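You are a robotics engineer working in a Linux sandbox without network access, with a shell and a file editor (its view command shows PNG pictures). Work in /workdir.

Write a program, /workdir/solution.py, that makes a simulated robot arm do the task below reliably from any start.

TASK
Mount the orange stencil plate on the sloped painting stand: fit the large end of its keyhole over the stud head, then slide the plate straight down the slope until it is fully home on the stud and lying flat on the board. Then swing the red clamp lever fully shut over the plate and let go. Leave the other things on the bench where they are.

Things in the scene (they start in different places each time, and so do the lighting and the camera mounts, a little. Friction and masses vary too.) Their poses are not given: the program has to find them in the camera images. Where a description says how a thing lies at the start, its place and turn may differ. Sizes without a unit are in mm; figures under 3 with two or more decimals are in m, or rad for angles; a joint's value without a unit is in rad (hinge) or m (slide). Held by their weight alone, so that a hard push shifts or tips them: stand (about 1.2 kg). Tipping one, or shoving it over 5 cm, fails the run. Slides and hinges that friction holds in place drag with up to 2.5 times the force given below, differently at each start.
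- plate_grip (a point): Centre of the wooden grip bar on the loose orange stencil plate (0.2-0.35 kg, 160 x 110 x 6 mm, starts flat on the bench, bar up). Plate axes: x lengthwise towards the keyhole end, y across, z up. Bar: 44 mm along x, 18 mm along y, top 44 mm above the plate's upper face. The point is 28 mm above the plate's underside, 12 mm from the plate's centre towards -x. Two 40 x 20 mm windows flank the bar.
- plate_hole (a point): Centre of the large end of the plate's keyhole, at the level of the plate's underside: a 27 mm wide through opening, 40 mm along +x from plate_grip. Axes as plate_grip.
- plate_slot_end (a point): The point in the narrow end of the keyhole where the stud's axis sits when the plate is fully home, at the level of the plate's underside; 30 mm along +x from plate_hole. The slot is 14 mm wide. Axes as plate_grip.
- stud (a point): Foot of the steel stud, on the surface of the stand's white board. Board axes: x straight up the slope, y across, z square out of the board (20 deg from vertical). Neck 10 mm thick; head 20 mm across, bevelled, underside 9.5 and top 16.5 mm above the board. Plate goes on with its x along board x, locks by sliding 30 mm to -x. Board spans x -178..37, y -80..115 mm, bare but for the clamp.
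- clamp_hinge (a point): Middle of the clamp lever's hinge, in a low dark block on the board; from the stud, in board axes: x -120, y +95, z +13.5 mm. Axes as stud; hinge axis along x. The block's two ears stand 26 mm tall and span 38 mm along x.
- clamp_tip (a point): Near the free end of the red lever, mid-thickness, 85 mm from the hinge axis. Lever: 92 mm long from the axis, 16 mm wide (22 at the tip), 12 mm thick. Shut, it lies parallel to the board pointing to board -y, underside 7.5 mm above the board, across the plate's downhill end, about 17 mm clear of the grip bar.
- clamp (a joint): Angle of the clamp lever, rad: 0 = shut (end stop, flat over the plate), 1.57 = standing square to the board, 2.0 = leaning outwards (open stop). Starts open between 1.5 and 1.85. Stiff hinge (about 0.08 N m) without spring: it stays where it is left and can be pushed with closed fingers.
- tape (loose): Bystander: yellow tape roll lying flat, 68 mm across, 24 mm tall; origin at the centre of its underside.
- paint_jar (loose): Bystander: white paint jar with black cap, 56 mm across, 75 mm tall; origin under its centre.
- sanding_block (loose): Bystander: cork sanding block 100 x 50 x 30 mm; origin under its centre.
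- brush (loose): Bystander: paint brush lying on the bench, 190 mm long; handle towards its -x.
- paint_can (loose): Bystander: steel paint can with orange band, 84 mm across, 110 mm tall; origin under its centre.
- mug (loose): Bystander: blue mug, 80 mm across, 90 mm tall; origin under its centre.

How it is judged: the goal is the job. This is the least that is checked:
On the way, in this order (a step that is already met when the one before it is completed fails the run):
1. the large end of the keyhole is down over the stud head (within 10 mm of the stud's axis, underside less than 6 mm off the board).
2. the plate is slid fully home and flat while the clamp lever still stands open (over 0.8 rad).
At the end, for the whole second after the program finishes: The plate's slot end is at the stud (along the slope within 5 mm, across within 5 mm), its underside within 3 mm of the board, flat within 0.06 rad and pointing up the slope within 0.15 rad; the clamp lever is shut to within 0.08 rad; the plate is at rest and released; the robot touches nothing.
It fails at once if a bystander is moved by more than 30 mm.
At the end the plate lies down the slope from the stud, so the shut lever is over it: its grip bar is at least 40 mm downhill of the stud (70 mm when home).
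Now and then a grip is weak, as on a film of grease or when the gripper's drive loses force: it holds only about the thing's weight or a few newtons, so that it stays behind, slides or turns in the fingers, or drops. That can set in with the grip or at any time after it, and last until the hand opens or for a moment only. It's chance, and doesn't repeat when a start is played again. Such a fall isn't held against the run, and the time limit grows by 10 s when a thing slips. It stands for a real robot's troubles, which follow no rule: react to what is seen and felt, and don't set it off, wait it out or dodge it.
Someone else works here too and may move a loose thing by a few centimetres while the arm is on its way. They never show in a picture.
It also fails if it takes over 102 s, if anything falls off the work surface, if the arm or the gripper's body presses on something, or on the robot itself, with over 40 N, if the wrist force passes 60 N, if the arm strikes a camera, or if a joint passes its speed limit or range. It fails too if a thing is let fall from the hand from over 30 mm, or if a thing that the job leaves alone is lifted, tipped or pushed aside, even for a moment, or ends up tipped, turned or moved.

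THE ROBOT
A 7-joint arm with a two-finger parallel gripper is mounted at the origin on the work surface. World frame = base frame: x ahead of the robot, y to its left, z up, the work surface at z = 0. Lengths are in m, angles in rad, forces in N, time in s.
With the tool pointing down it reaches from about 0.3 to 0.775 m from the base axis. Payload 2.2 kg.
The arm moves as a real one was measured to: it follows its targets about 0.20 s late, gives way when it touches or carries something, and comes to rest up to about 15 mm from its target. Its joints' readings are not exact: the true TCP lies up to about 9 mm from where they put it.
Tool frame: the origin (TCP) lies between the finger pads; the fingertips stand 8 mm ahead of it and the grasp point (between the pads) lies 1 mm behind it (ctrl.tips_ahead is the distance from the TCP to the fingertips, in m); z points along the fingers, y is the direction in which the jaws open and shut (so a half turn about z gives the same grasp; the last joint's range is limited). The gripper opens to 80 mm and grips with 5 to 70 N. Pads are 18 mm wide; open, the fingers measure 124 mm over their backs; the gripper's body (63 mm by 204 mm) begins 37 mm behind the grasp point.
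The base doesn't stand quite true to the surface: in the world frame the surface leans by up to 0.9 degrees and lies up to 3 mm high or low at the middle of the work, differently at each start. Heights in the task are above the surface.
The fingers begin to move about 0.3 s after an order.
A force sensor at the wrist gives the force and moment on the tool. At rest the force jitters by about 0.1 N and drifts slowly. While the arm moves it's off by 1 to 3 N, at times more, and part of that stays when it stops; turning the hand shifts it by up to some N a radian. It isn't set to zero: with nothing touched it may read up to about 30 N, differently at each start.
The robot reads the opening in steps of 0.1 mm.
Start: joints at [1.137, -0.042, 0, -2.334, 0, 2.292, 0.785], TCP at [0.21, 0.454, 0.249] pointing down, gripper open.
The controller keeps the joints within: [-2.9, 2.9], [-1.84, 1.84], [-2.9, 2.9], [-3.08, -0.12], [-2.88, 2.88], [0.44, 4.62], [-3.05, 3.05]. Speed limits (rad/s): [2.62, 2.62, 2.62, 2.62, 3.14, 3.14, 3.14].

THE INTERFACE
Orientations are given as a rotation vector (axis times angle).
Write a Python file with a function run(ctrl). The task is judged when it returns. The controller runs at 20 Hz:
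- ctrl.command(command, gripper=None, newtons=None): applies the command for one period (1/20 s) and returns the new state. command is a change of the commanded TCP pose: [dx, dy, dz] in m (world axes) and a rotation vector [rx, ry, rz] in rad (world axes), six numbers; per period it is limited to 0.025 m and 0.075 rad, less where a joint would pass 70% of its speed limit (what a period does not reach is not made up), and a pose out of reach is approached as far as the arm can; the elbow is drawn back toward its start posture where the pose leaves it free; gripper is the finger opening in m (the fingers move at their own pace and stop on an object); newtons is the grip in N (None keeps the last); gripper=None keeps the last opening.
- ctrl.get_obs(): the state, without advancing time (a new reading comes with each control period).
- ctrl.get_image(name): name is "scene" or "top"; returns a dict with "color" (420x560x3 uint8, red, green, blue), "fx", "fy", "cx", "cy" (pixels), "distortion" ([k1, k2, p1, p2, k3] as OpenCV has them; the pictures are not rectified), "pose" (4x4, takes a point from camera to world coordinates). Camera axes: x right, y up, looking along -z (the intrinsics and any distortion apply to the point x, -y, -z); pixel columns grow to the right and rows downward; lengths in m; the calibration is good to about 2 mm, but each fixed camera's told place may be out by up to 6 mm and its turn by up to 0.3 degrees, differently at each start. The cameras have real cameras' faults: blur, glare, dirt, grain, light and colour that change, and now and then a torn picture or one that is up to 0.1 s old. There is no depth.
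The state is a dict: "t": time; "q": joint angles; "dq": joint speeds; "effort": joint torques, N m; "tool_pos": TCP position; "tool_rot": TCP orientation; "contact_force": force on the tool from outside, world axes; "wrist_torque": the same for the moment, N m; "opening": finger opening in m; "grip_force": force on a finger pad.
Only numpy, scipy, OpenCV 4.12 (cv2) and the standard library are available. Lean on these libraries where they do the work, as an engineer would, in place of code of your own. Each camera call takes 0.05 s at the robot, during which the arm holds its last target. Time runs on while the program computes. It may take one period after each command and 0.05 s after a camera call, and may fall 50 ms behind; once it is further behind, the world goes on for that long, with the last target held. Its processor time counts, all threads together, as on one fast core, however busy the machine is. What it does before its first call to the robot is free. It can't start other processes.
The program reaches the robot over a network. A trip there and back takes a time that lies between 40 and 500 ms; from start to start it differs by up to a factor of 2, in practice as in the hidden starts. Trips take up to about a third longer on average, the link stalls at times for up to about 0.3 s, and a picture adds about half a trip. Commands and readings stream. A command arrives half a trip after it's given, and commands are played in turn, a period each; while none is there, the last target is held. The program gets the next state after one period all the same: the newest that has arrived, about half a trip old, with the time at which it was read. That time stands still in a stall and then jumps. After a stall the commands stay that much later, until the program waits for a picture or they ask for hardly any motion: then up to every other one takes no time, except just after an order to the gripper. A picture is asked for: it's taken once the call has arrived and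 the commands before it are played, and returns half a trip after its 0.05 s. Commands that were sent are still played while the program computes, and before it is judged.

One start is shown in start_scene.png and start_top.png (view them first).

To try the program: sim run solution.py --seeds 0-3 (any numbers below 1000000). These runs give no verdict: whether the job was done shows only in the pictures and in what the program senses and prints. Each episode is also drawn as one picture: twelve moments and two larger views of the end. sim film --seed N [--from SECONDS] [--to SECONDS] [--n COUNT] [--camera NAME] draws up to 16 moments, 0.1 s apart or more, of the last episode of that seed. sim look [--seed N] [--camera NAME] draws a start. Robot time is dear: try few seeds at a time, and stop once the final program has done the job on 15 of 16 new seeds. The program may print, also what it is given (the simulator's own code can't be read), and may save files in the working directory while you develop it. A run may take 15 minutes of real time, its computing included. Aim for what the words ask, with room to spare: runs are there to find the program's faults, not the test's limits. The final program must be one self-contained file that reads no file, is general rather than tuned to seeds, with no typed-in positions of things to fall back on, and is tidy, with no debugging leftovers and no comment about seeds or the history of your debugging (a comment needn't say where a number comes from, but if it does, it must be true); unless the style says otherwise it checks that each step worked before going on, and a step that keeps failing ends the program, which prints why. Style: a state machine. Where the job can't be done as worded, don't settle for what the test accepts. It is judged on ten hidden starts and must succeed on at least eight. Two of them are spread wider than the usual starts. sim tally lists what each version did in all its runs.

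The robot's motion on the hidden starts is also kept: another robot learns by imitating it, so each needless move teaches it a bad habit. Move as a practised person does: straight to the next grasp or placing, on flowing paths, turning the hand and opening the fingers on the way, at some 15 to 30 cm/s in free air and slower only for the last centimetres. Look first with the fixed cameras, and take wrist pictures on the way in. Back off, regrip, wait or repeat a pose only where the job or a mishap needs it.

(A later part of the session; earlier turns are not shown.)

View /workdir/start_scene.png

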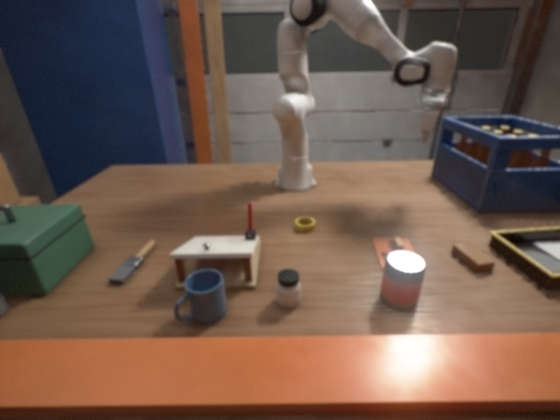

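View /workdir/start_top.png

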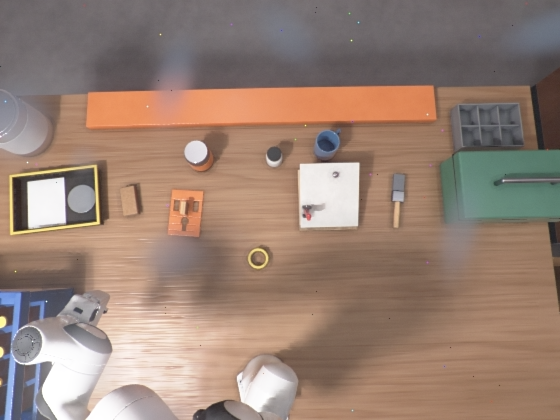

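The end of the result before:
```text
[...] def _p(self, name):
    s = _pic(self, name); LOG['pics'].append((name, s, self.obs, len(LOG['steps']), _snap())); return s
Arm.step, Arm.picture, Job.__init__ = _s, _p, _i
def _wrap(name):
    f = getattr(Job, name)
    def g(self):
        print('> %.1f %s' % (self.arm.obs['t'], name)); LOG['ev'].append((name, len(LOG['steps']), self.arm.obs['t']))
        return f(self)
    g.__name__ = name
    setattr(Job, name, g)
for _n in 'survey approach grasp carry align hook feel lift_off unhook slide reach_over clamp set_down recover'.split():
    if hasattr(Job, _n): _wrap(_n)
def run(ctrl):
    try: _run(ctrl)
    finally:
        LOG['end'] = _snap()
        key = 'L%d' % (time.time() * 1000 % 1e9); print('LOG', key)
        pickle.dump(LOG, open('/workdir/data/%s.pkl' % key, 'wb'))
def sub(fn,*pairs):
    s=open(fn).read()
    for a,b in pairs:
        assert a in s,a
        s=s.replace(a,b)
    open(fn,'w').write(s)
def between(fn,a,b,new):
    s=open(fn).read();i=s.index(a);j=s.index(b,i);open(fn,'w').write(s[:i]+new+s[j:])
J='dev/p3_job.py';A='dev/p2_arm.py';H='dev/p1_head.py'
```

```bash
cd /workdir && sed -n 280,305p dev/p3_job.py; python - <<'E'
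import pickle,numpy as np
np.set_printoptions(precision=3,suppress=True,linewidth=200)
L=pickle.load(open('data/run_37.pkl','rb'))
print(L['ev'])
ev=L['ev']
k=[i for i,e in enumerate(ev) if e[0]=='clamp'][0]
B=L['end']['board']; Bi=np.linalg.inv(B)
for i in range(ev[k][1]-8,ev[k+1][1]):
    g,s,t,o,z=L['steps'][i]
    print(i,round(o['t'],2),(Bi@g)[:3,3],(Bi@np.r_[o['tool_pos'],1])[:3],(np.array(o['contact_force'])-z)@B[:3,:3],t[:3]@B[:3,:3])
E
```

```text
            return self.mishap("the stand is not to be seen", self.survey)
        self.find_pots(top)
        screens = np.vstack([pot.solid() for pot in self.pots])
        fit([self.board], views, screens, (6, 4, 2), move_cameras=True)
        self.plate, seen = self.find_plate(views, pose(), BENCH, yaws(180, 7.5))
        if seen < 0.3 - doubt:
            return self.mishap("the plate is not to be seen", self.survey)
        fit([self.board, self.plate], views, screens, (3, 2, 1.5), move_cameras=True)
        self.cameras = {"top": top.frame, "scene": scene.frame}
        self.rest = self.plate.frame
        self.lever = lever_angle(scene, self.board.frame)
        print("survey", seen, self.lever, self.board.frame[:3, 3], heading(self.board.frame), self.plate.frame[:3, 3], heading(self.plate.frame))
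        return self.approach

    def approach(self):
        """Go to just above the bar and see that the plate still lies where it did."""
        arm = self.arm
        spin = self.plan_grasp()
        arm.fingers(min(OPEN, self.width + 0.044))
        arm.follow(self.arch(self.plate.frame @ pose(0.08 * Z) @ self.grip, spin, HAND_POINTS))
        views = self.look()
        self.follow_pots(views[0])
        before = quality(self.plate, views, self.screens())
        found, seen = self.find_plate(views[::-1], self.plate.frame, around(0.08), yaws(45, 7.5), 1)
        print("second", before, seen, difference(found.frame, self.plate.frame))
        if moved(found, self.plate, 0.005, 0.08) and seen > before + 0.06:
[('survey', 0, 0.0), ('approach', 0, 0.8917), ('grasp', 52, 5.3583), ('carry', 95, 7.6167), ('align', 171, 11.425), ('hook', 171, 12.525), ('feel', 238, 16.0), ('lift_off', 350, 21.5583), ('align', 369, 22.55), ('hook', 369, 23.6167), ('feel', 431, 26.8167), ('lift_off', 543, 32.4083), ('set_down', 562, 33.3667), ('recover', 699, 40.2), ('grasp', 725, 42.5917), ('carry', 767, 45.7667), ('align', 840, 49.4083), ('hook', 840, 50.5333), ('slide', 882, 52.775), ('reach_over', 922, 54.775), ('clamp', 958, 57.125), ('reach_over', 1043, 62.0417), ('clamp', 1073, 64.1083)]
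950 56.2 [-0.136  0.118  0.108] [-0.094  0.037  0.129] [ 2.564 -0.016  2.135] [-0.004 -0.001 -0.002]
951 56.24 [-0.137  0.119  0.102] [-0.097  0.045  0.132] [ 1.392 -0.782  2.424] [-0.004 -0.001 -0.002]
952 56.29 [-0.137  0.119  0.098] [-0.101  0.056  0.133] [ 0.507 -1.663  1.475] [-0.004 -0.001 -0.002]
953 56.36 [-0.137  0.119  0.096] [-0.107  0.069  0.134] [ 1.736 -0.642  2.162] [-0.004 -0.001 -0.002]
954 56.42 [-0.137  0.119  0.094] [-0.113  0.081  0.134] [1.272 0.166 2.443] [-0.004 -0.001 -0.002]
955 56.48 [-0.137  0.119  0.093] [-0.117  0.09   0.133] [ 0.742 -0.088  1.606] [-0.004 -0.001 -0.002]
956 56.52 [-0.137  0.119  0.093] [-0.121  0.097  0.131] [0.106 0.475 3.544] [-0.004 -0.001 -0.002]
957 56.58 [-0.137  0.119  0.093] [-0.125  0.104  0.126] [-0.839 -0.023  1.774] [-0.004 -0.001 -0.002]
958 57.25 [-0.137  0.119  0.093] [-0.126  0.11   0.122] [0.189 0.826 8.522] [-0.005 -0.001 -0.002]
959 57.27 [-0.137  0.118  0.093] [-0.126  0.11   0.122] [0.148 1.186 8.452] [-0.006 -0.001 -0.002]
960 57.33 [-0.137  0.116  0.094] [-0.126  0.11   0.122] [0.117 1.107 8.626] [-0.006 -0.001 -0.002]
961 57.39 [-0.137  0.114  0.094] [-0.126  0.11   0.122] [0.026 1.164 8.442] [-0.007 -0.001 -0.002]
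962 57.42 [-0.137  0.109  0.095] [-0.126  0.11   0.122] [0.115 1.091 8.592] [-0.007 -0.001 -0.002]
963 57.47 [-0.137  0.103  0.096] [-0.126  0.11   0.122] [0.095 1.183 8.429] [-0.008 -0.001 -0.002]
964 57.53 [-0.137  0.097  0.096] [-0.126  0.11   0.122] [0.119 1.095 8.517] [-0.008 -0.001 -0.002]
965 57.58 [-0.137  0.089  0.096] [-0.126  0.11   0.122] [0.016 1.211 8.501] [-0.008 -0.001 -0.002]
966 57.61 [-0.137  0.082  0.095] [-0.126  0.11   0.122] [-0.061  1.264  8.376] [-0.009 -0.001 -0.002]
967 57.66 [-0.137  0.074  0.094] [-0.126  0.11   0.122] [0.026 1.188 8.507] [-0.009 -0.001 -0.002]
968 57.73 [-0.137  0.067  0.092] [-0.126  0.11   0.122] [0.288 1.466 8.424] [-0.009 -0.001 -0.002]
969 57.8 [-0.137  0.06   0.09 ] [-0.126  0.11   0.122] [2.232 1.649 6.735] [-0.009 -0.001 -0.002]
970 57.83 [-0.137  0.053  0.087] [-0.126  0.109  0.122] [2.923 1.54  5.221] [-0.009 -0.001 -0.002]
971 57.88 [-0.137  0.046  0.084] [-0.126  0.108  0.122] [2.617 1.753 4.491] [-0.01  -0.001 -0.002]
972 57.94 [-0.138  0.039  0.08 ] [-0.126  0.106  0.122] [3.859 1.526 2.384] [-0.01  -0.001 -0.002]
973 58.0 [-0.138  0.033  0.076] [-0.126  0.102  0.123] [ 4.959  1.279 -0.066] [-0.01  -0.001 -0.002]
974 58.05 [-0.138  0.028  0.071] [-0.127  0.096  0.122] [ 3.859 -0.312 -1.337] [-0.01  -0.001 -0.002]
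975 58.1 [-0.138  0.024  0.065] [-0.127  0.088  0.121] [ 3.032 -1.198 -4.012] [-0.01  -0.001 -0.002]
976 58.15 [-0.138  0.021  0.059] [-0.127  0.079  0.12 ] [ 5.318 -2.464 -7.746] [-0.01  -0.001 -0.002]
977 58.2 [-0.138  0.019  0.053] [-0.128  0.07   0.117] [  6.49   -2.402 -10.037] [-0.01  -0.001 -0.002]
978 58.24 [-0.138  0.018  0.049] [-0.128  0.063  0.113] [ 5.581 -2.766 -9.475] [-0.01  -0.001 -0.002]
979 58.29 [-0.138  0.017  0.046] [-0.129  0.054  0.109] [  4.399  -3.079 -11.071] [-0.01  -0.001 -0.002]
980 58.34 [-0.138  0.017  0.044] [-0.13   0.047  0.103] [  5.113  -2.893 -12.738] [-0.01  -0.001 -0.002]
981 58.38 [-0.138  0.017  0.043] [-0.131  0.042  0.098] [  4.568  -3.073 -11.726] [-0.01  -0.001 -0.002]
982 58.43 [-0.138  0.017  0.042] [-0.134  0.036  0.092] [  5.427  -4.216 -14.285] [-0.01  -0.001 -0.002]
983 58.48 [-0.138  0.017  0.04 ] [-0.136  0.032  0.085] [  2.729  -1.999 -14.027] [-0.01  -0.001 -0.002]
984 58.55 [-0.138  0.017  0.039] [-0.139  0.026  0.077] [  2.084  -2.122 -14.776] [-0.01  -0.001 -0.002]
985 58.6 [-0.138  0.016  0.038] [-0.141  0.023  0.07 ] [  2.241  -3.178 -15.131] [-0.01  -0.001 -0.002]
986 58.64 [-0.138  0.016  0.037] [-0.142  0.02   0.065] [  2.94   -3.15  -15.403] [-0.01  -0.001 -0.002]
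987 58.69 [-0.138  0.016  0.035] [-0.143  0.018  0.059] [  1.949  -3.3   -15.63 ] [-0.009 -0.001 -0.002]
988 58.73 [-0.138  0.016  0.034] [-0.143  0.017  0.054] [  1.288  -2.898 -16.157] [-0.008 -0.001 -0.002]
989 58.8 [-0.138  0.016  0.033] [-0.143  0.015  0.048] [  2.979  -2.886 -14.98 ] [-0.007 -0.001 -0.002]
990 58.85 [-0.138  0.016  0.032] [-0.144  0.015  0.044] [  2.359  -1.761 -16.418] [-0.006 -0.001 -0.002]
991 58.89 [-0.138  0.016  0.03 ] [-0.144  0.014  0.042] [  1.432  -2.38  -15.736] [-0.005 -0.001 -0.002]
992 58.93 [-0.138  0.016  0.029] [-0.144  0.014  0.04 ] [ 1.157  0.074 -8.86 ] [-0.004 -0.001 -0.002]
993 58.98 [-0.138  0.016  0.028] [-0.143  0.014  0.04 ] [-0.266  1.672 -5.817] [-0.004 -0.001 -0.002]
994 59.05 [-0.138  0.016  0.027] [-0.143  0.014  0.04 ] [ 0.054  1.202 -8.358] [-0.003 -0.001 -0.002]
995 59.09 [-0.138  0.016  0.025] [-0.143  0.014  0.04 ] [-0.046  1.271 -8.134] [-0.003 -0.001 -0.002]
996 59.12 [-0.138  0.016  0.024] [-0.143  0.014  0.04 ] [ 0.063  1.09  -7.904] [-0.003 -0.001 -0.002]
997 59.19 [-0.138  0.016  0.023] [-0.143  0.014  0.04 ] [-0.374  0.844 -7.892] [-0.002 -0.001 -0.002]
998 59.24 [-0.138  0.016  0.022] [-0.143  0.014  0.04 ] [-1.015  1.098 -7.422] [-0.002 -0.001 -0.002]
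999 59.28 [-0.138  0.016  0.02 ] [-0.143  0.014  0.04 ] [-1.426  1.433 -6.043] [-0.002 -0.001 -0.002]
1000 59.33 [-0.138  0.016  0.019] [-0.143  0.014  0.04 ] [-1.306  0.991 -7.169] [-0.001 -0.001 -0.002]
1001 59.38 [-0.138  0.016  0.018] [-0.142  0.014  0.039] [-0.97   0.563 -6.424] [-0.001 -0.001 -0.002]
1002 59.43 [-0.138  0.016  0.017] [-0.142  0.013  0.039] [-0.922  0.494 -5.58 ] [-0.    -0.001 -0.002]
1003 59.48 [-0.138  0.016  0.016] [-0.141  0.013  0.039] [-0.658  1.136 -4.847] [ 0.    -0.001 -0.002]
1004 59.52 [-0.138  0.016  0.015] [-0.14   0.013  0.038] [-1.321  1.11  -3.875] [ 0.001 -0.001 -0.002]
1005 59.57 [-0.138  0.016  0.015] [-0.139  0.012  0.038] [-1.162  0.242 -4.309] [ 0.001 -0.001 -0.002]
1006 59.59 [-0.138  0.016  0.014] [-0.139  0.012  0.038] [-1.6    0.72  -3.516] [ 0.001 -0.001 -0.002]
1007 59.64 [-0.138  0.016  0.014] [-0.138  0.012  0.037] [-0.991  0.632 -2.805] [ 0.001 -0.001 -0.002]
1008 59.69 [-0.138  0.016  0.014] [-0.137  0.011  0.037] [-0.071  0.424 -2.468] [ 0.001 -0.001 -0.002]
1009 59.8 [-0.138  0.016  0.014] [-0.135  0.011  0.036] [-0.274  1.019 -1.278] [ 0.001 -0.001 -0.002]
1010 59.83 [-0.138  0.016  0.014] [-0.135  0.01   0.036] [-0.429  1.049 -0.652] [ 0.001 -0.001 -0.002]
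1011 59.88 [-0.138  0.016  0.014] [-0.134  0.01   0.036] [-0.826  0.813 -0.137] [ 0.    -0.001 -0.002]
1012 59.89 [-0.138  0.016  0.014] [-0.134  0.01   0.036] [-0.777  0.813 -0.176] [ 0.    -0.001 -0.002]
1013 59.94 [-0.138  0.016  0.014] [-0.133  0.01   0.036] [-0.229  1.172  0.329] [-0.    -0.001 -0.002]
1014 60.0 [-0.138  0.016  0.014] [-0.132  0.01   0.035] [-0.789  0.758  0.73 ] [-0.    -0.001 -0.002]
1015 60.07 [-0.138  0.016  0.014] [-0.131  0.009  0.035] [-0.901  0.695  0.947] [-0.001 -0.001 -0.002]
1016 60.12 [-0.138  0.016  0.014] [-0.131  0.009  0.035] [-0.658  0.665  1.288] [-0.001 -0.001 -0.002]
1017 60.19 [-0.138  0.016  0.014] [-0.13   0.009  0.034] [-0.283  0.388  1.114] [-0.001 -0.001 -0.002]
1018 60.25 [-0.138  0.016  0.014] [-0.13   0.009  0.034] [0.077 0.934 1.274] [-0.001 -0.001 -0.002]
1019 60.28 [-0.138  0.016  0.014] [-0.129  0.009  0.034] [-0.138  1.     1.628] [-0.002 -0.001 -0.002]
1020 60.33 [-0.138  0.016  0.014] [-0.129  0.009  0.034] [-0.218  1.028  1.591] [-0.002 -0.001 -0.002]
1021 60.37 [-0.138  0.016  0.014] [-0.129  0.009  0.034] [-0.114  1.066  1.506] [-0.002 -0.001 -0.002]
1022 60.4 [-0.138  0.016  0.014] [-0.129  0.009  0.034] [-0.168  1.219  1.677] [-0.002 -0.001 -0.002]
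1023 60.49 [-0.138  0.016  0.014] [-0.129  0.009  0.034] [-0.28   0.923  1.679] [-0.003 -0.001 -0.002]
1024 60.52 [-0.138  0.016  0.015] [-0.129  0.009  0.034] [-0.07   1.112  1.811] [-0.003 -0.001 -0.002]
1025 60.57 [-0.137  0.016  0.016] [-0.129  0.009  0.034] [-0.228  1.201  1.774] [-0.003 -0.001 -0.002]
1026 60.62 [-0.137  0.016  0.019] [-0.129  0.009  0.034] [-0.279  1.029  1.967] [-0.003 -0.001 -0.002]
1027 60.67 [-0.136  0.017  0.023] [-0.129  0.009  0.034] [-0.25   1.071  1.713] [-0.003 -0.001 -0.002]
1028 60.75 [-0.135  0.018  0.029] [-0.129  0.009  0.034] [0.034 1.063 2.062] [-0.004 -0.001 -0.002]
1029 60.77 [-0.134  0.019  0.036] [-0.129  0.009  0.034] [-0.068  1.055  2.028] [-0.004 -0.001 -0.002]
1030 60.81 [-0.133  0.02   0.045] [-0.129  0.009  0.034] [0.031 1.183 2.046] [-0.004 -0.001 -0.002]
1031 60.88 [-0.131  0.021  0.055] [-0.129  0.009  0.034] [-0.076  1.072  2.259] [-0.004 -0.001 -0.002]
1032 60.94 [-0.129  0.023  0.066] [-0.129  0.009  0.034] [-0.01   0.988  2.174] [-0.005 -0.001 -0.002]
1033 60.99 [-0.127  0.024  0.076] [-0.129  0.009  0.034] [-0.021  1.103  2.055] [-0.005 -0.001 -0.002]
1034 61.03 [-0.126  0.025  0.084] [-0.129  0.009  0.034] [-0.029  0.902  1.613] [-0.005 -0.001 -0.002]
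1035 61.09 [-0.125  0.026  0.091] [-0.129  0.009  0.034] [ 0.746 -1.124 -3.106] [-0.005 -0.001 -0.002]
1036 61.14 [-0.124  0.027  0.097] [-0.129  0.009  0.034] [ 1.263 -2.426 -6.814] [-0.005 -0.001 -0.002]
1037 61.19 [-0.123  0.028  0.101] [-0.129  0.009  0.035] [  1.682  -3.509 -10.971] [-0.005 -0.001 -0.002]
1038 61.24 [-0.123  0.028  0.104] [-0.129  0.009  0.035] [  1.372  -2.573 -15.255] [-0.004 -0.001 -0.002]
1039 61.29 [-0.122  0.028  0.106] [-0.13   0.01   0.036] [  1.479  -2.294 -17.594] [-0.004 -0.001 -0.002]
1040 61.34 [-0.122  0.029  0.106] [-0.13   0.011  0.037] [  1.291  -1.753 -17.731] [-0.004 -0.001 -0.002]
1041 61.39 [-0.122  0.029  0.106] [-0.13   0.012  0.041] [  0.82   -2.28  -18.931] [-0.004 -0.001 -0.002]
1042 61.44 [-0.122  0.029  0.106] [-0.128  0.013  0.046] [  2.845  -1.31  -17.096] [-0.004 -0.001 -0.002]
```

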